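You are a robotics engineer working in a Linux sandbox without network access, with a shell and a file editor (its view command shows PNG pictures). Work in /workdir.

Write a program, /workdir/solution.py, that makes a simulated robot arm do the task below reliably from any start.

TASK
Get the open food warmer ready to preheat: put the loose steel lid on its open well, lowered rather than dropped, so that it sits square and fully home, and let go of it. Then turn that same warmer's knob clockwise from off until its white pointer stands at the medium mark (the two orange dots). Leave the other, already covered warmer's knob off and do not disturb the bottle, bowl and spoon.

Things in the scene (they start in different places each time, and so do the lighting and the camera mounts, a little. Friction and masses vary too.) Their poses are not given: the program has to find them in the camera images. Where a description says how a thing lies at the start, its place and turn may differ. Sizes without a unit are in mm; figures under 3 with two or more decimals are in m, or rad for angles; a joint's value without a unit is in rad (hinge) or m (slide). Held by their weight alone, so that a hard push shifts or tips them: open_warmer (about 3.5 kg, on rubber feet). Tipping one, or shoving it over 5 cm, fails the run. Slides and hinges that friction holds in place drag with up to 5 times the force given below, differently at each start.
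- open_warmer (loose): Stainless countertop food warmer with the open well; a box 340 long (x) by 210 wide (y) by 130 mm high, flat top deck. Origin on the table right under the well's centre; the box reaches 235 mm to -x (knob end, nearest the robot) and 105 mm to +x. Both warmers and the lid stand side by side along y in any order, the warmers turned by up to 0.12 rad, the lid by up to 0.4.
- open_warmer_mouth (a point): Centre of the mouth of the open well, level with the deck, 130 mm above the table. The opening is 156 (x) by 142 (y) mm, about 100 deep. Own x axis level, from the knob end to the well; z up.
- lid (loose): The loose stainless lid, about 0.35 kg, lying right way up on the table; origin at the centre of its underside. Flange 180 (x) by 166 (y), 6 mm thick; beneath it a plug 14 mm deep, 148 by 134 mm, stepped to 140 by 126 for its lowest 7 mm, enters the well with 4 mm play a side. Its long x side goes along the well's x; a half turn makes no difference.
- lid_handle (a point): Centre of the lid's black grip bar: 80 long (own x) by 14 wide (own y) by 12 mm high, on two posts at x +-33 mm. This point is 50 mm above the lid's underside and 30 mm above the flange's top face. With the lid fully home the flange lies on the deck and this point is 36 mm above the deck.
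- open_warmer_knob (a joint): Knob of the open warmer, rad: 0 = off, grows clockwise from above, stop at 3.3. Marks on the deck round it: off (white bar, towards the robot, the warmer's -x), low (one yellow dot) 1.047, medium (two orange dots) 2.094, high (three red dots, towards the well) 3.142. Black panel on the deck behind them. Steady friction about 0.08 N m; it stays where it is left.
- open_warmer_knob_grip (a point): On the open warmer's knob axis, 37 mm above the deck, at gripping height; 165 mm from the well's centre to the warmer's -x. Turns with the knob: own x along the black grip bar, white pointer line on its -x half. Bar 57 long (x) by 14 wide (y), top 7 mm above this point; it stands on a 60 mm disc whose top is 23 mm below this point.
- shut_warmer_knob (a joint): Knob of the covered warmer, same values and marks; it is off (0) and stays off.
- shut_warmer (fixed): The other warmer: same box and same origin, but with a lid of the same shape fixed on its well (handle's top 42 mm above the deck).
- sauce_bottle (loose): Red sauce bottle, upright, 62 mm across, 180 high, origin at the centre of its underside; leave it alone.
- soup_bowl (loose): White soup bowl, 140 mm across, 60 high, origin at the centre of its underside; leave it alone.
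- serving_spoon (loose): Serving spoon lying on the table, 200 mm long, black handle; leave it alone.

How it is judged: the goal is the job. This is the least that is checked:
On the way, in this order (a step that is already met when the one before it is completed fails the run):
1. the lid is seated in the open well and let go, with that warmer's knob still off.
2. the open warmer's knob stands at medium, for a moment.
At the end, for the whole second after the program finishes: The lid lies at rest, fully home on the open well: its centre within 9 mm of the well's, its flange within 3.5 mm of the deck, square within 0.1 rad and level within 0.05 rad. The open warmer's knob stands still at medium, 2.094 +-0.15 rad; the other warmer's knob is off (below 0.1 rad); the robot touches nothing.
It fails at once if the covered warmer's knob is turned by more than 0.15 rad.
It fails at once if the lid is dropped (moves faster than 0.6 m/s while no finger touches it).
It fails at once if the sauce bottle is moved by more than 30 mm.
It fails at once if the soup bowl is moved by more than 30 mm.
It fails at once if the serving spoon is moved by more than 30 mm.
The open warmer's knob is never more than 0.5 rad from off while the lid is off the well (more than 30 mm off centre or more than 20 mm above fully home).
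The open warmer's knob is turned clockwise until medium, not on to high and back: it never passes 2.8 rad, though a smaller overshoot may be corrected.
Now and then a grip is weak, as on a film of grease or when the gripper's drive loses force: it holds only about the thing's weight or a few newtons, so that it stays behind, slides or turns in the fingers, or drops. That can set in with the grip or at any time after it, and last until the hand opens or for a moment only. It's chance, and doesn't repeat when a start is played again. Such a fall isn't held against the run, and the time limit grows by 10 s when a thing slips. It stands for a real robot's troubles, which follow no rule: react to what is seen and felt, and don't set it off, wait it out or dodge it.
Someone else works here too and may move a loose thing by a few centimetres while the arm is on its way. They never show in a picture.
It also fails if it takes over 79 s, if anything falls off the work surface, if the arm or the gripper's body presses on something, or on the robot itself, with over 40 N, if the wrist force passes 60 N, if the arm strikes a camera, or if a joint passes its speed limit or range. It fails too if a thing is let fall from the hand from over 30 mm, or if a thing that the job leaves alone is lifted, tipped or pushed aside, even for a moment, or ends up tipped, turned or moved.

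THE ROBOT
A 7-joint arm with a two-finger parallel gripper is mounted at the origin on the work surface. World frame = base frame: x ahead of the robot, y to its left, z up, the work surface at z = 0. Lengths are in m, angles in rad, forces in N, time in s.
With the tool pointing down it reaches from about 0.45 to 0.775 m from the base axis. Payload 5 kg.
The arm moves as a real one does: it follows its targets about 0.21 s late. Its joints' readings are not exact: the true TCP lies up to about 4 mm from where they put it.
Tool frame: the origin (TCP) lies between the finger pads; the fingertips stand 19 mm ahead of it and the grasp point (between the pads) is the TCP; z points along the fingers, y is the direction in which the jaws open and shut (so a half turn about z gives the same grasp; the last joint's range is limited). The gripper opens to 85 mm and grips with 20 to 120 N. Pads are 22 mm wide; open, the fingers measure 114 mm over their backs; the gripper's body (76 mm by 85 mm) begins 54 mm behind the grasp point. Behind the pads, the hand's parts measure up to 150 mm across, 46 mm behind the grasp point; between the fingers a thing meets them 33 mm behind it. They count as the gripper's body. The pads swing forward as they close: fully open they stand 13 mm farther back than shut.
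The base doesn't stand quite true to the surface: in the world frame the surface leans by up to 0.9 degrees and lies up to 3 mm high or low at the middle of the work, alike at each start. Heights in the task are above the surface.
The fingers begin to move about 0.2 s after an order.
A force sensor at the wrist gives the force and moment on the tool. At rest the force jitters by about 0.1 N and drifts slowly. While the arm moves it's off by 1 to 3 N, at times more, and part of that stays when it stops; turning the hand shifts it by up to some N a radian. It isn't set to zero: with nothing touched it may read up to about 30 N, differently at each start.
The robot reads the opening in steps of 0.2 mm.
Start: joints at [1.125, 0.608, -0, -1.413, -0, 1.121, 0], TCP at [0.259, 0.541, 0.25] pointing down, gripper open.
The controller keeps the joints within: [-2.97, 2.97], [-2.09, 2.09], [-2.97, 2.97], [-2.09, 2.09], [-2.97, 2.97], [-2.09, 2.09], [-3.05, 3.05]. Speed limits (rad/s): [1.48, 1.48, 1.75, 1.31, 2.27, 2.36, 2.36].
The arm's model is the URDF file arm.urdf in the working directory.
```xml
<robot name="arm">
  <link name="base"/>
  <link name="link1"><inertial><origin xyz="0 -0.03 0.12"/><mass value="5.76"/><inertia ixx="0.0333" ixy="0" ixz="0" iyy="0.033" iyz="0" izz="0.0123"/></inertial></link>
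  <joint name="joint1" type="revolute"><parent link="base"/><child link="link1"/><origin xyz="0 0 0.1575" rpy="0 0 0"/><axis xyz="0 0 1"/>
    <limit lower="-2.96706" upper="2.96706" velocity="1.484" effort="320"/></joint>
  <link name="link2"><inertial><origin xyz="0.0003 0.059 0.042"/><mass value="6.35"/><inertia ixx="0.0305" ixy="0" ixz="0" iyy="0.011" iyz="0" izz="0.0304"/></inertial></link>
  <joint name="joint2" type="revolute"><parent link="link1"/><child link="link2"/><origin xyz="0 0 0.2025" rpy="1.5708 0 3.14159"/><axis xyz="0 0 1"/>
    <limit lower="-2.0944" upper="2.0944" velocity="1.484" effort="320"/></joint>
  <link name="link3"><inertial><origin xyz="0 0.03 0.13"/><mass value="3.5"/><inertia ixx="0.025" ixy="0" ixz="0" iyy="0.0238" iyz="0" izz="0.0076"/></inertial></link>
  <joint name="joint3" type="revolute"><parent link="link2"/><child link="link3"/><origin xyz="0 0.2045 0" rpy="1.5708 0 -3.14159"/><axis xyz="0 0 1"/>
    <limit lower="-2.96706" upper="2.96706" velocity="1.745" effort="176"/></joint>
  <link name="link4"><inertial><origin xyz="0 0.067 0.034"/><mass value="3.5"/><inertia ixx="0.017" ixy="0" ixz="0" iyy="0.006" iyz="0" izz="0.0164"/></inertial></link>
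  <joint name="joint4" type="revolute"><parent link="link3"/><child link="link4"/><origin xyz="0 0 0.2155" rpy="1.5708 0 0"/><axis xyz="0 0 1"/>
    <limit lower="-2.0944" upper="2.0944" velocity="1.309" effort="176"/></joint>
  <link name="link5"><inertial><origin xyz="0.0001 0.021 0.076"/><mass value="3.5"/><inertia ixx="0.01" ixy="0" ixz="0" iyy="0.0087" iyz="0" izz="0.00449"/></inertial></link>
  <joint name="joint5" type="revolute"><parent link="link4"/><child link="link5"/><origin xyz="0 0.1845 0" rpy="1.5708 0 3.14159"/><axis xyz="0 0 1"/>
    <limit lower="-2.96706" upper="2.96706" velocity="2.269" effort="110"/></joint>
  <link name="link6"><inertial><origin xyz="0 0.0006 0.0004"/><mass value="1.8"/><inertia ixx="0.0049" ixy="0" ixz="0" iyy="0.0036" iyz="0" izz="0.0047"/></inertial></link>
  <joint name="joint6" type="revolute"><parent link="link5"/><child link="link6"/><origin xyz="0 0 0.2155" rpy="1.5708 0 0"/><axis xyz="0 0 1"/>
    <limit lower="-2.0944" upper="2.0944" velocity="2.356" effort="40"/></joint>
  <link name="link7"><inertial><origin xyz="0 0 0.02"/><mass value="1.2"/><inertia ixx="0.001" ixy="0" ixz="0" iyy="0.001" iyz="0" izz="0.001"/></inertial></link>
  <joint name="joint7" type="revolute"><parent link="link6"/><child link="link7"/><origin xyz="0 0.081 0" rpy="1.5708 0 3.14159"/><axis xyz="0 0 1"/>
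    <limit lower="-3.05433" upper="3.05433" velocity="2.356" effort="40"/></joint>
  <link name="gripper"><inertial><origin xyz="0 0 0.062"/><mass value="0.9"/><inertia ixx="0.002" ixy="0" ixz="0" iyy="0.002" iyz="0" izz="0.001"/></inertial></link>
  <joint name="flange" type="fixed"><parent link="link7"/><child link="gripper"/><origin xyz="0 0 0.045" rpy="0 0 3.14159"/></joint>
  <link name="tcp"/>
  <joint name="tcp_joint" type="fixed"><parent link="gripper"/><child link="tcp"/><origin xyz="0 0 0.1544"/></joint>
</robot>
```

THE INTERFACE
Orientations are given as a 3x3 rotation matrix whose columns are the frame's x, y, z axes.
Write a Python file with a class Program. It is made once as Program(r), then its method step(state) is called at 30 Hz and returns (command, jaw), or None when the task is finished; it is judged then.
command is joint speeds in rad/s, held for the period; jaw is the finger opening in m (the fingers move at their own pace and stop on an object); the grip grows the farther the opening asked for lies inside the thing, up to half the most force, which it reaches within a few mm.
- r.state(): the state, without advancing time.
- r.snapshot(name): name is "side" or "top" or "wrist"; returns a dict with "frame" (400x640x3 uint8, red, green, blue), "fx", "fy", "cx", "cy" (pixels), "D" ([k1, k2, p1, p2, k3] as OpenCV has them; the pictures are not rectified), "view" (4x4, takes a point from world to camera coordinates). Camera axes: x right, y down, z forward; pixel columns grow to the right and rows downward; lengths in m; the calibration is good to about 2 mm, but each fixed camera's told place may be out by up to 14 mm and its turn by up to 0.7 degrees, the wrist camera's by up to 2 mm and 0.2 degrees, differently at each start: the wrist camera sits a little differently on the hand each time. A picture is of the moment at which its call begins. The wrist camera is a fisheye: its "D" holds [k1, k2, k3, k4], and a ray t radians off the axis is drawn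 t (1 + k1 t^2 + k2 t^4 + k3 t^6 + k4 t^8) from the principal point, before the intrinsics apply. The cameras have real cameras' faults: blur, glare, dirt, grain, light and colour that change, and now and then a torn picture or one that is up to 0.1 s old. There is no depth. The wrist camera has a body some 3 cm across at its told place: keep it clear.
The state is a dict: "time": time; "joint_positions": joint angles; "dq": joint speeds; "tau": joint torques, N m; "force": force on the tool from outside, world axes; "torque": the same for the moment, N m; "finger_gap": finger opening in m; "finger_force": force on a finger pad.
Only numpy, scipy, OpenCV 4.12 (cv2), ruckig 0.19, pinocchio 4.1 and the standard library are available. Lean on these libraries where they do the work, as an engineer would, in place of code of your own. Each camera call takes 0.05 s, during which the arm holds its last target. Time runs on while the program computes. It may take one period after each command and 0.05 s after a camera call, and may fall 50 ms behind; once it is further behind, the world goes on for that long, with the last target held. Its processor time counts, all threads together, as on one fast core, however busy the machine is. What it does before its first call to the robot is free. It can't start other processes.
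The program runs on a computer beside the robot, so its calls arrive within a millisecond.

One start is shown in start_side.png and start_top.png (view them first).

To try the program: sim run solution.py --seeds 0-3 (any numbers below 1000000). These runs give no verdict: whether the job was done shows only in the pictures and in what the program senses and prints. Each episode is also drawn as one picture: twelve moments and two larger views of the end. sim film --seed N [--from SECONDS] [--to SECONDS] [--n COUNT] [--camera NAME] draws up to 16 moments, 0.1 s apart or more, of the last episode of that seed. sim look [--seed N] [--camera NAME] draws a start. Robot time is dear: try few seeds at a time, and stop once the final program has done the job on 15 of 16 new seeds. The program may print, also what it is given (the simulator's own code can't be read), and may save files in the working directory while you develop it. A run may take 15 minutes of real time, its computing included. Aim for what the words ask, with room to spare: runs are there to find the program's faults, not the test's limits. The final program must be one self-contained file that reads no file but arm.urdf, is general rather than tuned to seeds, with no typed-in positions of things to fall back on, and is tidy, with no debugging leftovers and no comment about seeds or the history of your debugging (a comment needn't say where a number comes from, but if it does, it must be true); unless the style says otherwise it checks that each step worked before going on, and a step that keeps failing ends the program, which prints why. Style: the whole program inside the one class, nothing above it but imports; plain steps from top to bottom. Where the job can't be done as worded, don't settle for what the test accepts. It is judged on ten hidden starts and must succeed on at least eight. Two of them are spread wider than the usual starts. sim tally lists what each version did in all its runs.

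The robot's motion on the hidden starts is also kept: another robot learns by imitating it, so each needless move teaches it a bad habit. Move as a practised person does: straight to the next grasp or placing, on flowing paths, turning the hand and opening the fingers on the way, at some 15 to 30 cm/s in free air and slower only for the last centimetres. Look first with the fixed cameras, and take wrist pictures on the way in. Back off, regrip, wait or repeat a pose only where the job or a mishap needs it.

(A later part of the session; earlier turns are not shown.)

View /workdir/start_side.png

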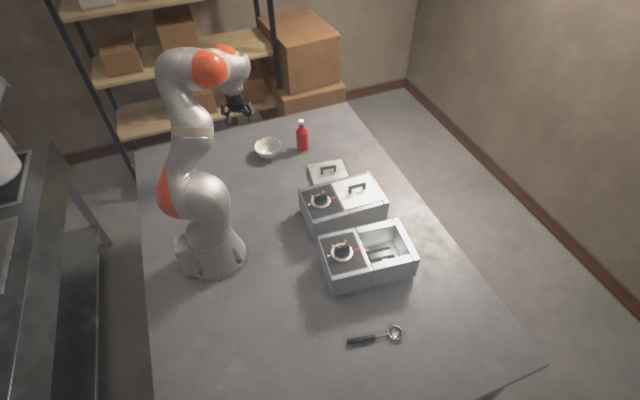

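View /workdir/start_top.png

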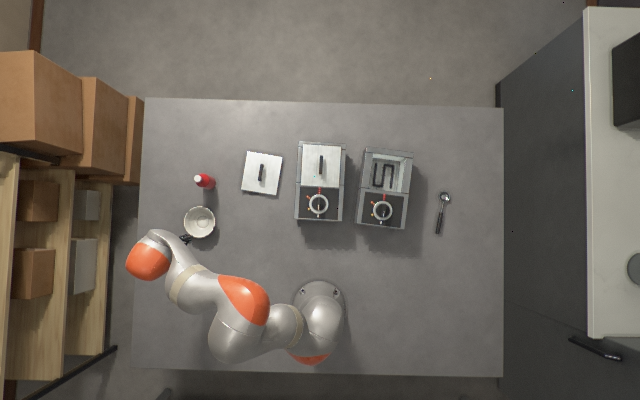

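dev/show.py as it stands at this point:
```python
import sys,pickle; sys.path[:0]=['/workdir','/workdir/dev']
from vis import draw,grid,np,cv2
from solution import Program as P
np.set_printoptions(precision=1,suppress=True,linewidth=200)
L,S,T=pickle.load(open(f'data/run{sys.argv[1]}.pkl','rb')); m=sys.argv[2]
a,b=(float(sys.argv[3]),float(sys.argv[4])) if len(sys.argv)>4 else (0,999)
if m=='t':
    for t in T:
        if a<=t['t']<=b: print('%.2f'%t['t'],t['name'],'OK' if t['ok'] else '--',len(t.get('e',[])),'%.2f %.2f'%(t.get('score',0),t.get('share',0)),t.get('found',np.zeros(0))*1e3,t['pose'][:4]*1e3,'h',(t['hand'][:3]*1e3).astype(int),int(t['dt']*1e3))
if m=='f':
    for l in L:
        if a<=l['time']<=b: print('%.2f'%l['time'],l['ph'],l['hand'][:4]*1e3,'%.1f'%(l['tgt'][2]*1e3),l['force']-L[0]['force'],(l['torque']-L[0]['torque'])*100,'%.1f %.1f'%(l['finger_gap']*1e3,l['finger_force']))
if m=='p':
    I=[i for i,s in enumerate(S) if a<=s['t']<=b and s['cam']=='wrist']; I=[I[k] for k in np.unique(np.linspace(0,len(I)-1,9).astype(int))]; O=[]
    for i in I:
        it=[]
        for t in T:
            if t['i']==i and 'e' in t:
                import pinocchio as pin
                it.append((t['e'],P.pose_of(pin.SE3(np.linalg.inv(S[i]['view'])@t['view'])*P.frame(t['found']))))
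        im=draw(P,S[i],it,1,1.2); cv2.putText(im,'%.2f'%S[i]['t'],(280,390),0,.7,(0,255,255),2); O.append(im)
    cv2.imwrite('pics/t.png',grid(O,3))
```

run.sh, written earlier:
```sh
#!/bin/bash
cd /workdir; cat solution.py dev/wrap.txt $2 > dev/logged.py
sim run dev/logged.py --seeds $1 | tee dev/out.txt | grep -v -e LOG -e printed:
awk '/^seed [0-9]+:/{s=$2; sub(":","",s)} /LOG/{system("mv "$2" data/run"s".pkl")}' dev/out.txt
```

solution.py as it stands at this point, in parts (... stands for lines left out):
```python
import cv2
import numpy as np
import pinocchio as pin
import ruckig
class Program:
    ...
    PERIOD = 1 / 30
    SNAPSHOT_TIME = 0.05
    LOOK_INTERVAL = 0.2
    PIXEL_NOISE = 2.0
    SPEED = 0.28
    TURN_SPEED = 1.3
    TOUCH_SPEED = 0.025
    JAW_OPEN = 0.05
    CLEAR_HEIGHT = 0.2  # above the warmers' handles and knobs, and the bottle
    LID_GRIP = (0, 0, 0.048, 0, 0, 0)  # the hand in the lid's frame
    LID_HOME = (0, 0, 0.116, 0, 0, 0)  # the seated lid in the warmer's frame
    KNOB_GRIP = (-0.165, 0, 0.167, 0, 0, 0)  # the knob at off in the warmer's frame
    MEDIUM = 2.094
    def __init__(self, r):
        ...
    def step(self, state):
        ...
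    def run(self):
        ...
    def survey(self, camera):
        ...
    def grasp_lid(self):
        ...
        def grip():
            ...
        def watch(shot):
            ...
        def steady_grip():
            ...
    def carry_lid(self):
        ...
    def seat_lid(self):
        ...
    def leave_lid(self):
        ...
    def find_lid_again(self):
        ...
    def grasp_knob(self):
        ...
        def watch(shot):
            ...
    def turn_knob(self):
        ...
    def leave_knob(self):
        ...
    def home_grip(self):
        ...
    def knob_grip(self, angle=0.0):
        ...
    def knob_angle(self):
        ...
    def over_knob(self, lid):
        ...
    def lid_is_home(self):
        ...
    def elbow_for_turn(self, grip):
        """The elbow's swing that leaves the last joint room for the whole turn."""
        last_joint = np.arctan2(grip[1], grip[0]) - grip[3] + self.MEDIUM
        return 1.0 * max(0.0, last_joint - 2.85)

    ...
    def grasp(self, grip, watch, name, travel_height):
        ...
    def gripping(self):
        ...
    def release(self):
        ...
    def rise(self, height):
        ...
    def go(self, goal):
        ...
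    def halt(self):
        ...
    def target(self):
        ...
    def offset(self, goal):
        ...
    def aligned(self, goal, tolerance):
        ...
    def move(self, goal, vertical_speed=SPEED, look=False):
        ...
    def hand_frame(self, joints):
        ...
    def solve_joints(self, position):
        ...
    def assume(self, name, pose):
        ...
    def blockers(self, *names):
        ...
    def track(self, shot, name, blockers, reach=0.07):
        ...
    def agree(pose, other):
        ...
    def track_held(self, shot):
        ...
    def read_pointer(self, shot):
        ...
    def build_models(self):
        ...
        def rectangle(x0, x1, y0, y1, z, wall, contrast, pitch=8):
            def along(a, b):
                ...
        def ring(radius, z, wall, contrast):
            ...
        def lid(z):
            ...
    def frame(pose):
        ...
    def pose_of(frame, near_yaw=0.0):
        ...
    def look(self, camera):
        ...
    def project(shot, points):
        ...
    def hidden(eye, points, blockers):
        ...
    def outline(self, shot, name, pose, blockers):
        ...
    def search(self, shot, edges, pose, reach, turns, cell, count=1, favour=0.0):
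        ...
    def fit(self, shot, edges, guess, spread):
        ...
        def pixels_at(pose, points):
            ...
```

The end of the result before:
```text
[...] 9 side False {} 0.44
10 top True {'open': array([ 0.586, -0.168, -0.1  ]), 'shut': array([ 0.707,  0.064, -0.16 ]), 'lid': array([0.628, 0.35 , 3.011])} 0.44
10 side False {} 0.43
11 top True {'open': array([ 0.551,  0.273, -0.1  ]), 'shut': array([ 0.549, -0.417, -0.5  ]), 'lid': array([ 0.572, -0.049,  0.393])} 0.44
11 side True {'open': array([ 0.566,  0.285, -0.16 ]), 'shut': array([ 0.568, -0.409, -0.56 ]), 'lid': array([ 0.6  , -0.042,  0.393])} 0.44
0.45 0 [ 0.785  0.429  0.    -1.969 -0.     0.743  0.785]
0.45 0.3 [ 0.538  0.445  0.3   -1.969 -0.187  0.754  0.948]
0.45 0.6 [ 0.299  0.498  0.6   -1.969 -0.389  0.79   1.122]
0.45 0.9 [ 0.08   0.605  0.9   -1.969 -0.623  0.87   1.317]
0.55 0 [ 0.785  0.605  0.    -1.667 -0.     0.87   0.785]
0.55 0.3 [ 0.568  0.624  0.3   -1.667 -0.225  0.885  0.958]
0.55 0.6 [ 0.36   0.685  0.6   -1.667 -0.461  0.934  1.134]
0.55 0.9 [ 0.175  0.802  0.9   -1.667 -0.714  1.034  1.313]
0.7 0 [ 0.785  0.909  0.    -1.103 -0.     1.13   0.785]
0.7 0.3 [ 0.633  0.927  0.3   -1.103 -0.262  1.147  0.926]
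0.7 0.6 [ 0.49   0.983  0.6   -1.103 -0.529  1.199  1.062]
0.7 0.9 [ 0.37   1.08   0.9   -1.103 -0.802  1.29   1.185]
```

```bash
cd /workdir; sed -i 's/return 1.0 \* max(0.0, last_joint - 2.85)/return -1.75 * max(0.0, last_joint - 2.92)/' solution.py; time dev/run.sh 1; python3 dev/show.py 1 t; python3 dev/show.py 1 p 3 99
```

View /workdir/pics/t.png

```text
seed 1: ran (15.71 s, 0.33 s of it while the program computed)
  peaks (forces smoothed over 0.04 s; joint_speed as a share of its limit): {'wrist_N': 56.68, 'joint_speed': 0.6}
    0.0 grasp_lid; 3.8 carry_lid; 6.4 seat_lid; 7.6 leave_lid; 9.1 grasp_knob; 10.6 turn_knob; 12.9 leave_knob; Done: the lid is home and the knob stands at 2.10 rad.
    14.3 ; 
seed 1 drawn, picture: /workdir/pics/film_14_1.png
1 run
1.19 lid -- 134 0.69 0.83 [616.5 285.5  -2.4  27.9   0.2   2.7] [607. 315.   0.   0.] h [365 468 250] 44
1.44 lid OK 134 0.79 0.82 [616.1 285.4  -1.8  27.8  -0.6   1.2] [616.1 285.4  -1.8  27.8] h [424 434 250] 43
1.69 lid OK 134 0.88 0.73 [615.8 285.9  -0.1  25.5  -2.7   0.1] [615.9 285.8  -0.6  25.9] h [482 399 250] 31
1.94 lid OK 134 0.92 0.69 [616.3 286.8   2.7  22.1  -1.5  -0. ] [616.1 286.4   1.   23.8] h [534 358 250] 47
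2.19 lid OK 129 0.92 0.81 [617.1 287.3   1.1  20.2  -3.8   2.2] [616.7 287.    1.1  22.3] h [580 321 242] 32
2.44 lid OK 119 0.84 0.98 [617.1 287.4  -0.1  18.5  -2.3   4.4] [616.9 287.3   0.7  21. ] h [604 300 210] 47
2.69 lid OK 114 0.83 0.97 [617.1 287.4  -0.8  20.6  -2.8   5.4] [617.  287.4   0.3  20.9] h [613 290 174] 40
2.94 lid OK 111 0.81 0.87 [617.5 287.6  -0.2  21.2  -2.5   5.2] [617.3 287.5   0.1  21. ] h [615 289 116] 35
3.19 lid OK 90 0.79 0.93 [618.  287.7  -0.9  22.3  -3.7   5.1] [617.6 287.7  -0.3  21.5] h [616 288  66] 32
3.84 held OK 63 0.79 0.83 [  0.5   2.  -49.    2.5  -2.2   1.7] [  0.5   2.  -49.    2.6] h [617 287  47] 23
3.84 open -- 0 0.08 0.00 [] [600.  21.   0. 100.] h [617 287  47] 23
4.09 held OK 64 0.77 0.83 [  0.4   2.1 -49.    2.3  -4.    2.3] [  0.4   2.1 -49.    2.4] h [617 287  50] 24
4.09 open -- 0 0.06 0.00 [] [600.  21.   0. 100.] h [617 287  50] 23
4.34 held OK 64 0.78 0.83 [  0.1   2.1 -49.    3.5  -4.5   2.8] [  0.2   2.1 -49.    2.8] h [617 287  80] 23
4.34 open -- 0 0.18 0.00 [] [600.  21.   0. 100.] h [617 287  80] 24
4.59 held OK 64 0.79 0.83 [ -0.1   2.1 -49.    3.1  -5.1   2.9] [  0.    2.1 -49.    3. ] h [618 288 142] 24
4.59 open -- 0 0.33 0.00 [] [600.  21.   0. 100.] h [618 288 142] 20
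4.84 held OK 64 0.82 0.84 [ -0.3   2.1 -48.1   3.8  -6.8   1.5] [ -0.1   2.1 -48.7   3.2] h [617 287 206] 28
4.84 open -- 155 0.59 0.75 [606.5  -8.6  -0.1  93.4   0.6   2.4] [600.  21.   0. 100.] h [617 287 206] 51
5.09 held OK 64 0.81 0.84 [ -0.3   2.1 -48.1   3.4  -7.6   1.4] [ -0.2   2.1 -48.5   3.3] h [615 269 241] 24
5.09 open -- 145 0.52 0.79 [606.2  -2.4   0.8 100.   -4.   -0.1] [600.  21.   0. 100.] h [615 269 241] 47
5.34 held OK 65 0.75 0.83 [ -0.1   2.1 -49.    3.2  -6.    2.4] [ -0.2   2.1 -48.7   3.2] h [612 218 247] 28
5.34 open OK 112 0.68 0.79 [605.8  -0.3  -0.4  95.   -0.2   0.9] [605.8  -0.3  -0.4  95. ] h [612 218 247] 47
5.59 held OK 65 0.72 0.83 [ -0.1   2.  -48.7   3.1  -8.2   2.5] [ -0.2   2.1 -48.7   3.1] h [610 151 248] 20
5.59 open OK 55 0.78 0.73 [606.2  -0.1   0.2  87.   -1.6  -0.5] [606.1  -0.4  -0.1  89.2] h [610 151 248] 23
5.84 held OK 65 0.71 0.83 [ -0.1   2.1 -48.8   2.6  -6.7   3.4] [ -0.1   2.1 -48.7   2.9] h [608  81 248] 16
5.84 open OK 36 0.83 0.64 [607.3   0.5   0.2  77.8  -1.7   0. ] [606.4   0.2   0.   86.4] h [608  81 248] 15
6.09 held OK 65 0.84 0.80 [  0.1   1.9 -48.3   5.7  -9.7   3. ] [  0.    2.  -48.6   3.9] h [608  25 234] 20
6.09 open -- 0 0.00 0.00 [] [606.4   0.2   0.   86.4] h [608  25 234] 0
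6.34 held OK 65 0.83 0.83 [ -0.3   2.  -48.    0.   -9.3   3.2] [ -0.2   2.  -48.4   2.5] h [607   1 203] 20
6.34 open OK 21 0.93 1.00 [606.3   0.2   0.   96.6  -1.2   0.1] [606.3   0.2   0.1  93.3] h [607   1 203] 16
6.59 held OK 65 0.82 0.83 [ -0.1   2.1 -49.1   0.4  -6.9   3.6] [ -0.1   2.  -48.7   1.7] h [606  -1 187] 28
6.59 open OK 35 0.55 0.94 [607.   -3.3  -1.2  93.8  -1.3   1.6] [607.   -2.4  -2.1  92.6] h [606  -1 187] 23
6.84 held OK 65 0.81 0.83 [  0.    2.1 -49.1   0.9  -6.7   3.4] [ -0.1   2.1 -48.8   1.4] h [606  -2 180] 19
6.84 open OK 47 0.57 0.96 [606.9  -3.   -1.8  96.   -1.3   3. ] [607.   -2.7  -1.9  93.9] h [606  -2 180] 23
7.92 lid OK 81 0.58 0.81 [607.5  -2.1 114.6  93.4  -0.2   1. ] [607.5  -2.1 114.6  93.5] h [607  -3 163] 20
7.92 body OK 45 0.67 0.98 [607.2  -2.8  -1.9  96.1  -1.4   3.7] [607.3  -2.8  -2.   96. ] h [607  -3 163] 23
8.18 lid OK 84 0.66 0.83 [607.6  -2.  114.6  92.9  -0.4   1.2] [607.6  -2.  114.6  93.2] h [607  -3 166] 27
8.18 body OK 45 0.66 0.98 [607.1  -2.9  -1.8  95.7  -1.6   4.2] [607.3  -2.8  -1.9  95.9] h [607  -3 166] 28
8.43 lid OK 96 0.70 0.90 [607.5  -2.2 114.5  91.8  -0.7   0.2] [607.5  -2.1 114.6  92.6] h [607  -4 193] 35
8.43 body OK 47 0.77 0.96 [607.   -3.   -1.6  95.7  -1.5   4. ] [607.2  -2.9  -1.8  95.8] h [607  -4 193] 28
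8.68 lid OK 111 0.72 0.92 [606.7  -2.2 114.6  93.5  -1.3   2.7] [607.1  -2.2 114.6  92.8] h [595  -6 220] 24
8.68 body OK 52 0.79 0.94 [606.4  -3.   -2.3  94.1  -1.5   5.1] [606.9  -2.9  -1.9  95.1] h [595  -6 220] 16
8.93 lid OK 120 0.72 0.95 [604.3  -2.6 114.   93.6  -1.7   4.2] [605.5  -2.4 114.5  93.6] h [555  -9 225] 31
8.93 body OK 75 0.78 0.75 [606.1  -3.1  -2.2 101.   -0.7   7.4] [606.7  -3.1  -1.9  97.5] h [555  -9 225] 28
9.18 body OK 98 0.82 0.78 [607.6  -2.5  -2.  106.1  -1.4   9.1] [607.   -2.9  -2.  102.3] h [499 -12 226] 28
9.43 body OK 130 0.79 0.74 [607.5  -2.5  -1.4 103.8  -0.5  10. ] [607.2  -2.8  -1.8 102.7] h [457 -16 219] 35
9.68 body OK 128 0.85 0.83 [607.2  -2.5  -1.1 103.3  -0.9  11.3] [607.2  -2.7  -1.5 102.8] h [445 -18 208] 36
9.93 body OK 122 0.82 0.76 [607.   -2.4  -1.3 104.2  -1.1  11.9] [607.2  -2.6  -1.4 103.3] h [444 -19 195] 32
13.78 body OK 128 0.85 0.72 [609.4  -3.1  -2.4 104.5   1.4  11. ] [607.8  -2.7  -1.5 103.8] h [446 -19 198] 24
13.78 knob OK 50 0.78 0.86 [  448.1   -21.2   167.1 -1925.9    -0.5     9.2] [2029.7] h [446 -19 198] 91
14.03 body OK 148 0.78 0.77 [609.4  -2.7  -2.  104.    2.4  12.5] [608.3  -2.7  -1.6 104. ] h [446 -19 229] 23
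14.03 knob OK 50 0.84 0.94 [  446.3   -20.8   167.  -2012.5    -0.2     9.6] [2116.6] h [446 -19 229] 87
14.28 body OK 150 0.77 0.79 [609.5  -2.7  -1.7 103.8   2.4  12.7] [608.6  -2.7  -1.6 104.1] h [445 -19 236] 36
14.28 knob OK 50 0.82 0.94 [  446.9   -20.8   167.  -1985.5     0.1    10. ] [2089.5] h [445 -19 236] 115

real	0m35.359s
user	0m0.054s
sys	0m0.016s
```

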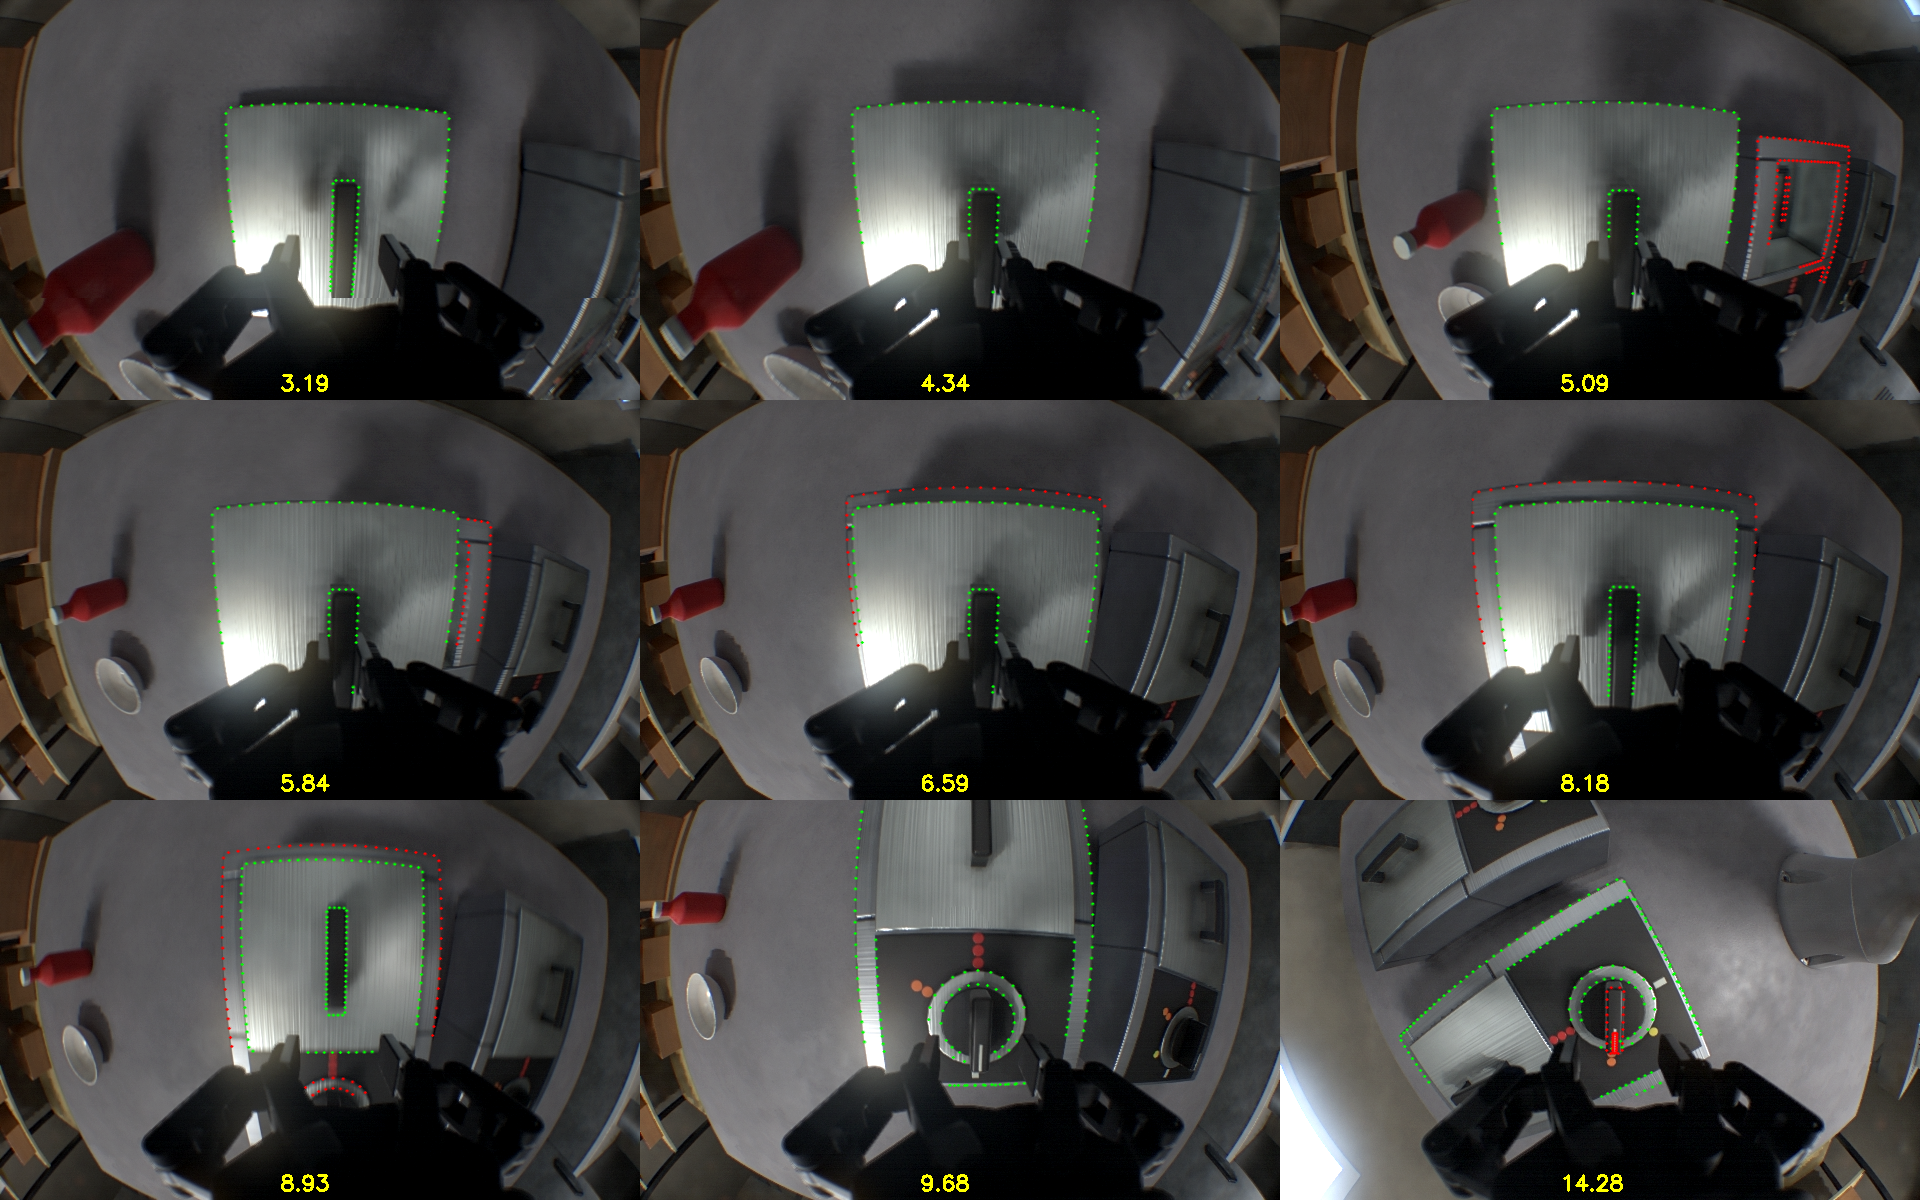

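```bash
cd /workdir; python3 dev/show.py 1 f 3.3 4.3; python3 dev/show.py 1 f 6.3 8.2;  python3 dev/show.py 1 f 10.2 13.4 | awk 'NR%2'
```

```text
3.31 grasp_lid [616.9 287.9  54.9  22.7] 47.7 [-0.6  0.5 -1.1] [ 5.9  2.1 -2.1] 50.0 0.0
3.34 grasp_lid [617.  287.8  53.1  22.4] 47.7 [-0.8  0.1 -1.1] [ 5.8  2.  -1.9] 50.0 0.0
3.38 grasp_lid [617.1 287.8  51.8  22.1] 47.7 [-0.5  0.1 -0.7] [ 5.1  2.2 -1.8] 50.0 0.0
3.41 grasp_lid [617.3 287.8  50.7  21.9] 47.7 [-0.  -0.1 -0.1] [ 5.7  2.2 -1.6] 50.0 0.0
3.44 grasp_lid [617.4 287.8  49.9  21.7] 47.7 [-0.2  0.   0.2] [ 6.5  1.6 -1.8] 50.0 0.0
3.48 grasp_lid [617.5 287.8  49.4  21.7] 47.7 [ 0.   0.2 -0.1] [ 5.9  2.3 -2.3] 50.0 0.0
3.51 grasp_lid [617.6 287.8  48.9  21.6] 47.7 [-0.4  0.4 -0.2] [ 6.7  1.3 -1.8] 50.0 0.0
3.54 grasp_lid [617.6 287.8  48.6  21.6] 47.7 [-0.3  0.3 -0.6] [ 7.3  2.2 -1.6] 50.0 0.0
3.58 grasp_lid [617.7 287.8  48.4  21.5] 47.7 [ 0.1  0.3 -0.3] [ 6.9  2.  -1.1] 46.4 0.0
3.61 grasp_lid [617.7 287.8  48.2  21.5] 47.7 [-0.   0.4 -0.4] [ 5.6  3.1 -1.9] 41.7 0.0
3.64 grasp_lid [617.7 287.8  48.1  21.5] 47.7 [ 0.2  0.3 -0.4] [ 7.1  2.6 -1.5] 36.7 0.0
3.67 grasp_lid [617.8 287.8  48.   21.5] 47.7 [-0.2  0.2 -0.1] [ 7.3  2.1 -1.8] 31.8 0.0
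3.71 grasp_lid [617.8 287.8  47.9  21.5] 47.7 [-0.   0.4 -0.4] [ 6.3  2.1 -2.5] 26.7 0.0
3.74 grasp_lid [617.8 287.8  47.9  21.5] 47.7 [-0.   0.4 -0.2] [ 5.6  3.3 -1.8] 21.6 0.0
3.77 grasp_lid [617.8 287.8  47.8  21.5] 47.7 [-0.7 -9.4  4.4] [-167.9   -3.3    0. ] 16.7 3.8
3.81 carry_lid [617.8 287.8  47.9  21.4] 48.0 [-2.9 -0.7  1.1] [-8.4 24.9 -3.1] 13.0 58.5
3.84 carry_lid [617.9 287.9  47.9  21.5] 49.8 [-0.7  0.   3.8] [ 1.  12.  -2.8] 13.0 59.2
3.92 carry_lid [617.9 287.9  48.   21.4] 51.9 [-0.3  0.3  2.4] [ 6.1  5.6 -2.7] 13.0 59.2
3.96 carry_lid [617.9 287.8  48.   21.4] 54.8 [ 0.1  0.7 -0.2] [12.  -6.4 -2.6] 13.0 58.9
3.99 carry_lid [617.8 287.8  48.1  21.5] 58.4 [-0.6  0.4 -5.2] [ 5.2  4.6 -2.4] 13.0 58.4
4.03 carry_lid [617.7 287.8  48.4  21.5] 62.8 [-1.1  0.3 -5.5] [ 6.9  7.2 -0.7] 13.0 58.4
4.06 carry_lid [617.6 287.7  49.2  21.5] 72.5 [-0.2  0.5 -5.5] [ 5.9  5.3 -1.8] 13.0 58.4
4.09 carry_lid [617.6 287.7  50.5  21.5] 84.5 [-0.3  0.3 -5.9] [ 7.   4.6 -1.3] 13.0 58.4
4.17 carry_lid [617.5 287.7  56.9  21.5] 92.4 [-0.4 -0.  -4.3] [ 5.6  5.6 -2.1] 13.0 58.4
4.21 carry_lid [617.6 287.7  60.2  21.5] 101.0 [ 0.3 -0.1 -5.4] [ 7.7 -0.  -2.3] 13.0 58.4
4.24 carry_lid [617.6 287.7  64.   21.5] 110.2 [-0.4 -0.  -6.7] [ 7.2  5.6 -2.3] 13.0 58.4
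4.28 carry_lid [617.6 287.7  68.8  21.5] 119.5 [ 0.2  0.2 -6.3] [ 5.6  5.5 -1.9] 13.0 58.4
6.31 carry_lid [607.2   2.7 207.4  79.1] 185.2 [-0.2 -1.  -4.9] [-3.   5.  -2.7] 13.0 58.4
6.34 carry_lid [607.1   1.4 203.8  79.6] 184.6 [-1.  -0.7 -5.1] [-2.4  5.6 -2.6] 13.0 58.4
6.42 seat_lid [606.9  -0.6 195.8  80.6] 184.6 [ 0.3  0.4 -4.8] [ 1.7  4.4 -2. ] 13.0 58.4
6.46 seat_lid [606.8  -1.  193.3  80.9] 184.5 [-0.2 -0.2 -5.4] [ 2.5  5.3 -3.1] 13.0 58.4
6.49 seat_lid [606.7  -1.3 191.2  81.4] 184.0 [-0.1 -0.5 -5.4] [ 3.4  5.1 -1.3] 13.0 58.4
6.53 seat_lid [606.6  -1.5 189.5  82. ] 183.2 [-0.1 -0.3 -4.8] [ 4.   5.7 -3.2] 13.0 58.4
6.56 seat_lid [606.5  -1.7 188.2  83. ] 181.7 [-0.3  0.4 -4.6] [ 3.9  5.3 -1.6] 13.0 58.4
6.59 seat_lid [606.5  -1.8 187.2  84.3] 180.2 [-0.3  0.  -4.5] [ 4.9  5.2 -3.3] 13.0 58.4
6.67 seat_lid [606.5  -1.9 184.9  87.2] 179.4 [-0.5 -0.1 -4.1] [ 3.9  4.9 -2.8] 13.0 58.4
6.71 seat_lid [606.5  -1.9 184.2  88.1] 178.6 [-1.  -0.4 -3.6] [ 4.6  5.9 -3. ] 13.0 58.4
6.74 seat_lid [606.5  -2.  183.4  88.8] 177.7 [-0.4 -0.3 -3.7] [ 4.5  5.2 -2.5] 13.0 58.4
6.78 seat_lid [606.5  -2.  182.6  89.3] 176.9 [-0.5  0.2 -4. ] [ 5.   5.2 -2. ] 13.0 58.4
6.81 seat_lid [606.5  -2.1 181.8  89.7] 175.5 [-0.2  0.5 -4.4] [ 5.   5.2 -2.6] 13.0 58.4
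6.84 seat_lid [606.5  -2.1 181.   90. ] 174.0 [-0.4  0.5 -4.6] [ 4.7  4.9 -2.1] 13.0 58.4
6.92 seat_lid [606.5  -2.3 178.8  90.5] 173.2 [-0.5  0.3 -4.3] [ 4.3  4.7 -2. ] 13.0 58.4
6.96 seat_lid [606.5  -2.3 178.   90.6] 172.3 [-0.6  0.5 -3.9] [ 4.   5.8 -3.5] 13.0 58.4
6.99 seat_lid [606.6  -2.4 177.2  90.7] 171.5 [-0.1  0.2 -4. ] [ 5.   4.4 -2.8] 13.0 58.4
7.03 seat_lid [606.6  -2.5 176.4  90.8] 170.7 [-0.3  0.  -3.8] [ 4.8  4.6 -2.8] 13.0 58.4
7.06 seat_lid [606.6  -2.6 175.6  90.8] 169.8 [-0.2 -0.1 -4.2] [ 4.4  5.  -2.1] 13.0 58.4
7.09 seat_lid [606.6  -2.7 174.8  90.9] 169.0 [-0.4  0.1 -4.1] [ 5.2  5.7 -2.4] 13.0 58.4
7.12 seat_lid [606.7  -2.7 173.9  91. ] 168.2 [-0.6  0.4 -3.6] [ 4.8  4.9 -2.7] 13.0 58.4
7.16 seat_lid [606.7  -2.8 173.1  91. ] 167.3 [-0.6  0.6 -4.2] [ 3.3  5.2 -2.7] 13.0 58.4
7.19 seat_lid [606.7  -2.9 172.3  91.1] 166.5 [-0.7  0.2 -4.2] [ 4.7  4.2 -2.9] 13.0 58.4
7.22 seat_lid [606.7  -3.  171.4  91.2] 165.7 [-0.4 -0.2 -4.3] [ 5.1  5.  -3.1] 13.0 58.4
7.26 seat_lid [606.8  -3.1 170.6  91.2] 164.8 [-0.5 -0.1 -4.1] [ 4.5  5.2 -2.6] 13.0 58.4
7.29 seat_lid [606.8  -3.2 169.7  91.3] 164.0 [-0.4 -0.4 -4.1] [ 5.1  5.3 -2.5] 13.0 58.4
7.33 seat_lid [606.8  -3.3 168.9  91.4] 163.2 [-0.6 -0.2 -3.8] [ 3.4  4.8 -2.3] 13.0 58.4
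7.36 seat_lid [606.8  -3.4 168.1  91.4] 162.3 [-0.9 -0.1 -3.7] [ 3.7  4.8 -3.1] 13.0 58.4
7.39 seat_lid [606.9  -3.5 167.3  91.5] 161.5 [-0.5 -0.3 -4.1] [ 4.2  4.5 -2. ] 13.0 58.4
7.42 seat_lid [606.9  -3.6 166.4  91.6] 160.7 [-0.6 -0.  -4. ] [ 4.3  4.4 -2.5] 13.0 58.4
7.46 seat_lid [606.9  -3.7 165.6  91.6] 159.8 [-0.4  0.1 -3.7] [ 4.5  5.3 -2. ] 13.0 58.4
7.49 seat_lid [606.9  -3.8 164.7  91.7] 159.0 [-0.6  0.2 -3.4] [10.6  1.6 -2.1] 13.0 58.5
7.53 seat_lid [607.   -3.9 163.9  91.8] 158.2 [-1.5  0.8 -1.9] [ 4.3 24.7 -2.5] 13.0 58.7
7.56 seat_lid [607.1  -3.9 163.5  91.9] 163.5 [-7.4  1.3 36.3] [ 23.7 151.5  -2.1] 13.0 63.8
7.59 leave_lid [607.4  -4.  163.3  92. ] 163.5 [-10.4   1.7  51.8] [ 30.5 207.8  -1.4] 13.0 65.8
7.62 leave_lid [607.7  -4.1 163.1  92. ] 163.5 [-12.2   2.1  64.5] [ 39.5 249.4  -1.7] 13.0 67.5
7.66 leave_lid [607.9  -4.1 163.2  92.1] 163.5 [-10.6   1.5  55.4] [ 31.  216.5  -2. ] 13.0 66.4
7.69 leave_lid [607.9  -4.1 163.3  92.1] 163.5 [-8.4  1.2 44.5] [ 22.2 178.2  -1.5] 13.0 65.0
7.72 leave_lid [607.8  -4.  163.4  92. ] 163.5 [-5.4  1.1 35.3] [ 16.4 122.2  -3.4] 13.0 63.8
7.76 leave_lid [607.8  -4.  163.5  92. ] 163.5 [-3.   0.8 27.8] [14.3 74.1 -3.9] 13.0 62.8
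7.79 leave_lid [607.8  -4.  163.6  92. ] 163.5 [-1.1  0.9 21.9] [13.2 34.5 -2.4] 13.0 62.0
7.83 leave_lid [607.6  -4.  163.4  92. ] 163.5 [-0.3  0.4 -0. ] [ 5.1  2.4 -2.5] 16.6 0.0
7.86 leave_lid [607.3  -4.  163.2  91.9] 163.5 [-0.5  0.  -0.4] [ 5.2  4.6 -2.4] 21.3 0.0
7.89 leave_lid [607.2  -4.  163.2  91.9] 163.7 [-0.2 -0.  -0. ] [ 5.2  3.2 -2.1] 26.2 0.0
7.92 leave_lid [607.1  -4.  163.2  91.9] 165.6 [-0.3 -0.1  0.1] [ 4.6  3.5 -3.6] 31.3 0.0
8.01 leave_lid [607.1  -4.  163.4  91.9] 167.7 [-0.2  0.   0.3] [ 5.1  3.  -2.1] 43.6 0.0
8.04 leave_lid [607.1  -4.  163.5  91.9] 170.5 [-0.2 -0.2  0.1] [ 5.2  2.2 -2.9] 48.5 0.0
8.07 leave_lid [607.1  -4.  163.7  91.9] 174.2 [-0.3  0.2 -0.2] [ 5.5  2.3 -1.6] 49.9 0.0
8.11 leave_lid [607.1  -3.9 164.2  91.9] 178.6 [-0.2  0.1 -0.5] [ 5.2  2.  -3.1] 50.0 0.0
8.14 leave_lid [607.   -3.9 165.1  91.9] 188.0 [-0.   0.3 -0.6] [ 5.1  2.6 -1.6] 50.0 0.0
8.18 leave_lid [607.   -3.9 166.5  91.9] 198.4 [-0.2  0.1 -0.9] [ 5.9  2.6 -2.3] 50.0 0.0
10.21 grasp_knob [444.5 -19.5 171.5 102.9] 167.1 [-0.1 -0.2 -0.3] [ 6.5  2.4 -2.4] 50.0 0.0
10.28 grasp_knob [444.5 -19.5 169.5 103. ] 167.1 [-0.1 -0.3 -0.3] [ 5.8  2.  -3.3] 50.0 0.0
10.34 grasp_knob [444.5 -19.5 168.4 103.1] 167.1 [ 0.  -0.1  0. ] [ 5.8  2.4 -3.2] 50.0 0.0
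10.41 grasp_knob [444.6 -19.5 167.8 103.2] 167.1 [-0.1  0.   0. ] [ 6.1  1.3 -2.7] 46.4 0.0
10.47 grasp_knob [444.6 -19.5 167.5 103.2] 167.1 [-0.1  0.2  0.1] [ 5.3  1.8 -1.6] 36.7 0.0
10.54 grasp_knob [444.6 -19.5 167.3 103.2] 167.1 [-0.2  0.2  0.1] [ 5.7  1.5 -2.1] 26.7 0.0
10.61 grasp_knob [444.6 -19.5 167.2 103.2] 167.1 [-0.4 -5.   4.3] [-162.8  -13.7   -7.9] 16.7 4.6
10.68 turn_knob [444.7 -19.9 167.4 102.6] 167.1 [-2.1 -5.6 12.2] [-115.6   41.9  -35.3] 13.0 61.9
10.74 turn_knob [444.8 -19.9 167.4 102.5] 167.1 [-2.  -6.4 12.5] [-121.5   45.4  -34.8] 13.0 62.0
10.81 turn_knob [444.8 -19.9 167.4 101.7] 167.1 [-2.3 -6.4 12.8] [-120.4   46.5  -27.4] 13.0 62.0
10.88 turn_knob [444.8 -19.9 167.4  97.6] 167.1 [-2.1 -6.4 12.9] [-121.6   45.6   -2.5] 13.0 62.0
10.94 turn_knob [444.8 -19.9 167.4  86.7] 167.1 [-2.1 -6.4 13.2] [-123.4   46.2   28.4] 13.0 62.0
11.01 turn_knob [444.8 -19.8 167.4  66. ] 167.1 [-2.4 -6.7 12.9] [-121.    45.8   28.8] 13.0 62.0
11.07 turn_knob [444.8 -19.8 167.4  34.2] 167.1 [-2.7 -6.1 13.6] [-114.9   44.5   27.6] 13.0 62.0
11.14 turn_knob [444.8 -19.8 167.4  -9.8] 167.1 [-2.1 -5.8 12.6] [-108.1   44.3   29.3] 13.0 62.0
11.21 turn_knob [444.8 -19.8 167.4 -66.3] 167.1 [-2.3 -5.4 13.2] [-96.8  41.4  29.4] 13.0 62.0
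11.28 turn_knob [ 444.8  -19.8  167.4 -133.8] 167.1 [-2.  -4.2 13. ] [-87.5  38.4  29.9] 13.0 62.0
11.34 turn_knob [ 444.8  -19.7  167.4 -209.1] 167.1 [-2.1 -3.  12.8] [-74.3  34.4  31. ] 13.0 62.0
11.41 turn_knob [ 444.8  -19.7  167.4 -289.2] 167.1 [-1.4 -3.2 11.5] [-63.8  28.7  29.8] 13.0 61.9
11.47 turn_knob [ 444.8  -19.7  167.4 -372.3] 167.1 [-1.1 -3.1 11.6] [-51.3  23.1  31.8] 13.0 61.9
11.54 turn_knob [ 444.8  -19.6  167.4 -456.9] 167.1 [-2.  -2.4 12.2] [-40.1  16.3  32.9] 13.0 61.9
11.61 turn_knob [ 444.9  -19.6  167.4 -542.5] 167.1 [-1.6 -1.5 11.5] [-29.4   9.5  33.8] 13.0 61.8
11.68 turn_knob [ 444.9  -19.6  167.4 -628.5] 167.1 [-0.8 -1.4 10.9] [-19.1  -0.4  34.4] 13.0 61.8
11.74 turn_knob [ 444.9  -19.6  167.4 -714.9] 167.1 [ 0.4 -0.8 11.3] [-10.   -8.3  35.4] 13.0 61.7
11.81 turn_knob [ 445.   -19.5  167.4 -801.4] 167.1 [ 0.5  0.4 10.6] [ -2.4 -18.5  37. ] 13.0 61.6
11.88 turn_knob [ 445.   -19.5  167.4 -887.9] 167.1 [ 0.4  0.8 10.7] [  5.8 -28.3  37.6] 13.0 61.6
11.94 turn_knob [ 445.   -19.5  167.4 -974.5] 167.1 [ 1.9  0.6 10. ] [ 10.3 -40.2  38.7] 13.0 61.5
12.01 turn_knob [  445.1   -19.5   167.4 -1061.1] 167.1 [3.3 0.4 8.9] [ 15.6 -51.9  40.4] 13.0 61.4
12.07 turn_knob [  445.1   -19.5   167.4 -1147.7] 167.1 [3.5 2.1 7.7] [ 19.8 -63.6  42. ] 13.0 61.4
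12.14 turn_knob [  445.1   -19.4   167.4 -1234.4] 167.1 [3.6 2.5 7.8] [ 22.1 -74.2  43.3] 13.0 61.3
12.21 turn_knob [  445.2   -19.4   167.4 -1321. ] 167.1 [4.1 2.3 8.5] [ 23.  -84.4  44.4] 13.0 61.2
12.28 turn_knob [  445.2   -19.4   167.4 -1407.7] 167.1 [4.5 2.5 7.1] [ 22.6 -94.1  44.9] 13.0 61.1
12.34 turn_knob [  445.3   -19.4   167.4 -1494.3] 167.1 [5.6 1.6 6.6] [  19.1 -102.3   45.9] 13.0 61.1
12.41 turn_knob [  445.3   -19.4   167.4 -1580.5] 167.1 [5.  1.6 7.4] [  12.7 -107.4   46.9] 13.0 61.0
12.47 turn_knob [  445.4   -19.4   167.4 -1663.7] 167.1 [5.  1.4 6.4] [   2.9 -108.4   48.1] 13.0 61.0
12.54 turn_knob [  445.4   -19.4   167.4 -1740.6] 167.1 [5.1 0.8 6.9] [ -10.4 -106.7   48. ] 13.0 61.0
12.61 turn_knob [  445.5   -19.4   167.4 -1808.3] 167.1 [5.2 0.4 6.8] [-25.7 -99.8  48.7] 13.0 61.0
12.68 turn_knob [  445.6   -19.4   167.4 -1865.2] 167.1 [ 4.7 -0.3  8.1] [-43.2 -86.   50.1] 13.0 61.1
12.74 turn_knob [  445.6   -19.4   167.4 -1910. ] 167.1 [ 3.2 -1.9  8.6] [-62.  -63.2  49.8] 13.0 61.2
12.81 turn_knob [  445.7   -19.3   167.4 -1942.3] 167.1 [ 2.  -2.1  9.2] [-80.7 -28.5  50.2] 13.0 61.3
12.88 turn_knob [  445.8   -19.3   167.4 -1963.1] 167.1 [ 0.5 -3.  10.8] [-97.2  11.3  50.1] 13.0 61.5
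12.94 leave_knob [  445.8   -19.3   167.4 -1975.4] 167.1 [-0.8 -3.3 12.4] [-108.1   40.7   50.3] 13.0 61.7
13.01 leave_knob [  445.9   -19.3   167.4 -1982.4] 167.1 [-2.  -4.3 13.3] [-115.2   60.1   50.5] 13.0 61.8
13.07 leave_knob [  445.9   -19.3   167.4 -1986.3] 167.1 [-2.6 -3.8 13.7] [-117.7   70.3   49.5] 13.0 61.9
13.14 leave_knob [  445.9   -19.3   167.4 -1988.4] 167.1 [-2.8 -4.1 14.1] [-120.    76.5   50.6] 13.0 62.0
13.21 leave_knob [  445.9   -19.1   167.2 -1989.5] 167.1 [-0.4  0.7  0.5] [ 9.9 -7.2 20.1] 21.3 0.0
13.28 leave_knob [  445.9   -19.    167.1 -1990.1] 167.5 [-0.5  0.7  0.2] [10.  -8.3 19.2] 31.3 0.0
13.34 leave_knob [  445.9   -19.    167.1 -1990.4] 170.2 [-0.4  0.9  0.3] [ 9.5 -8.6 18.9] 41.3 0.0
```

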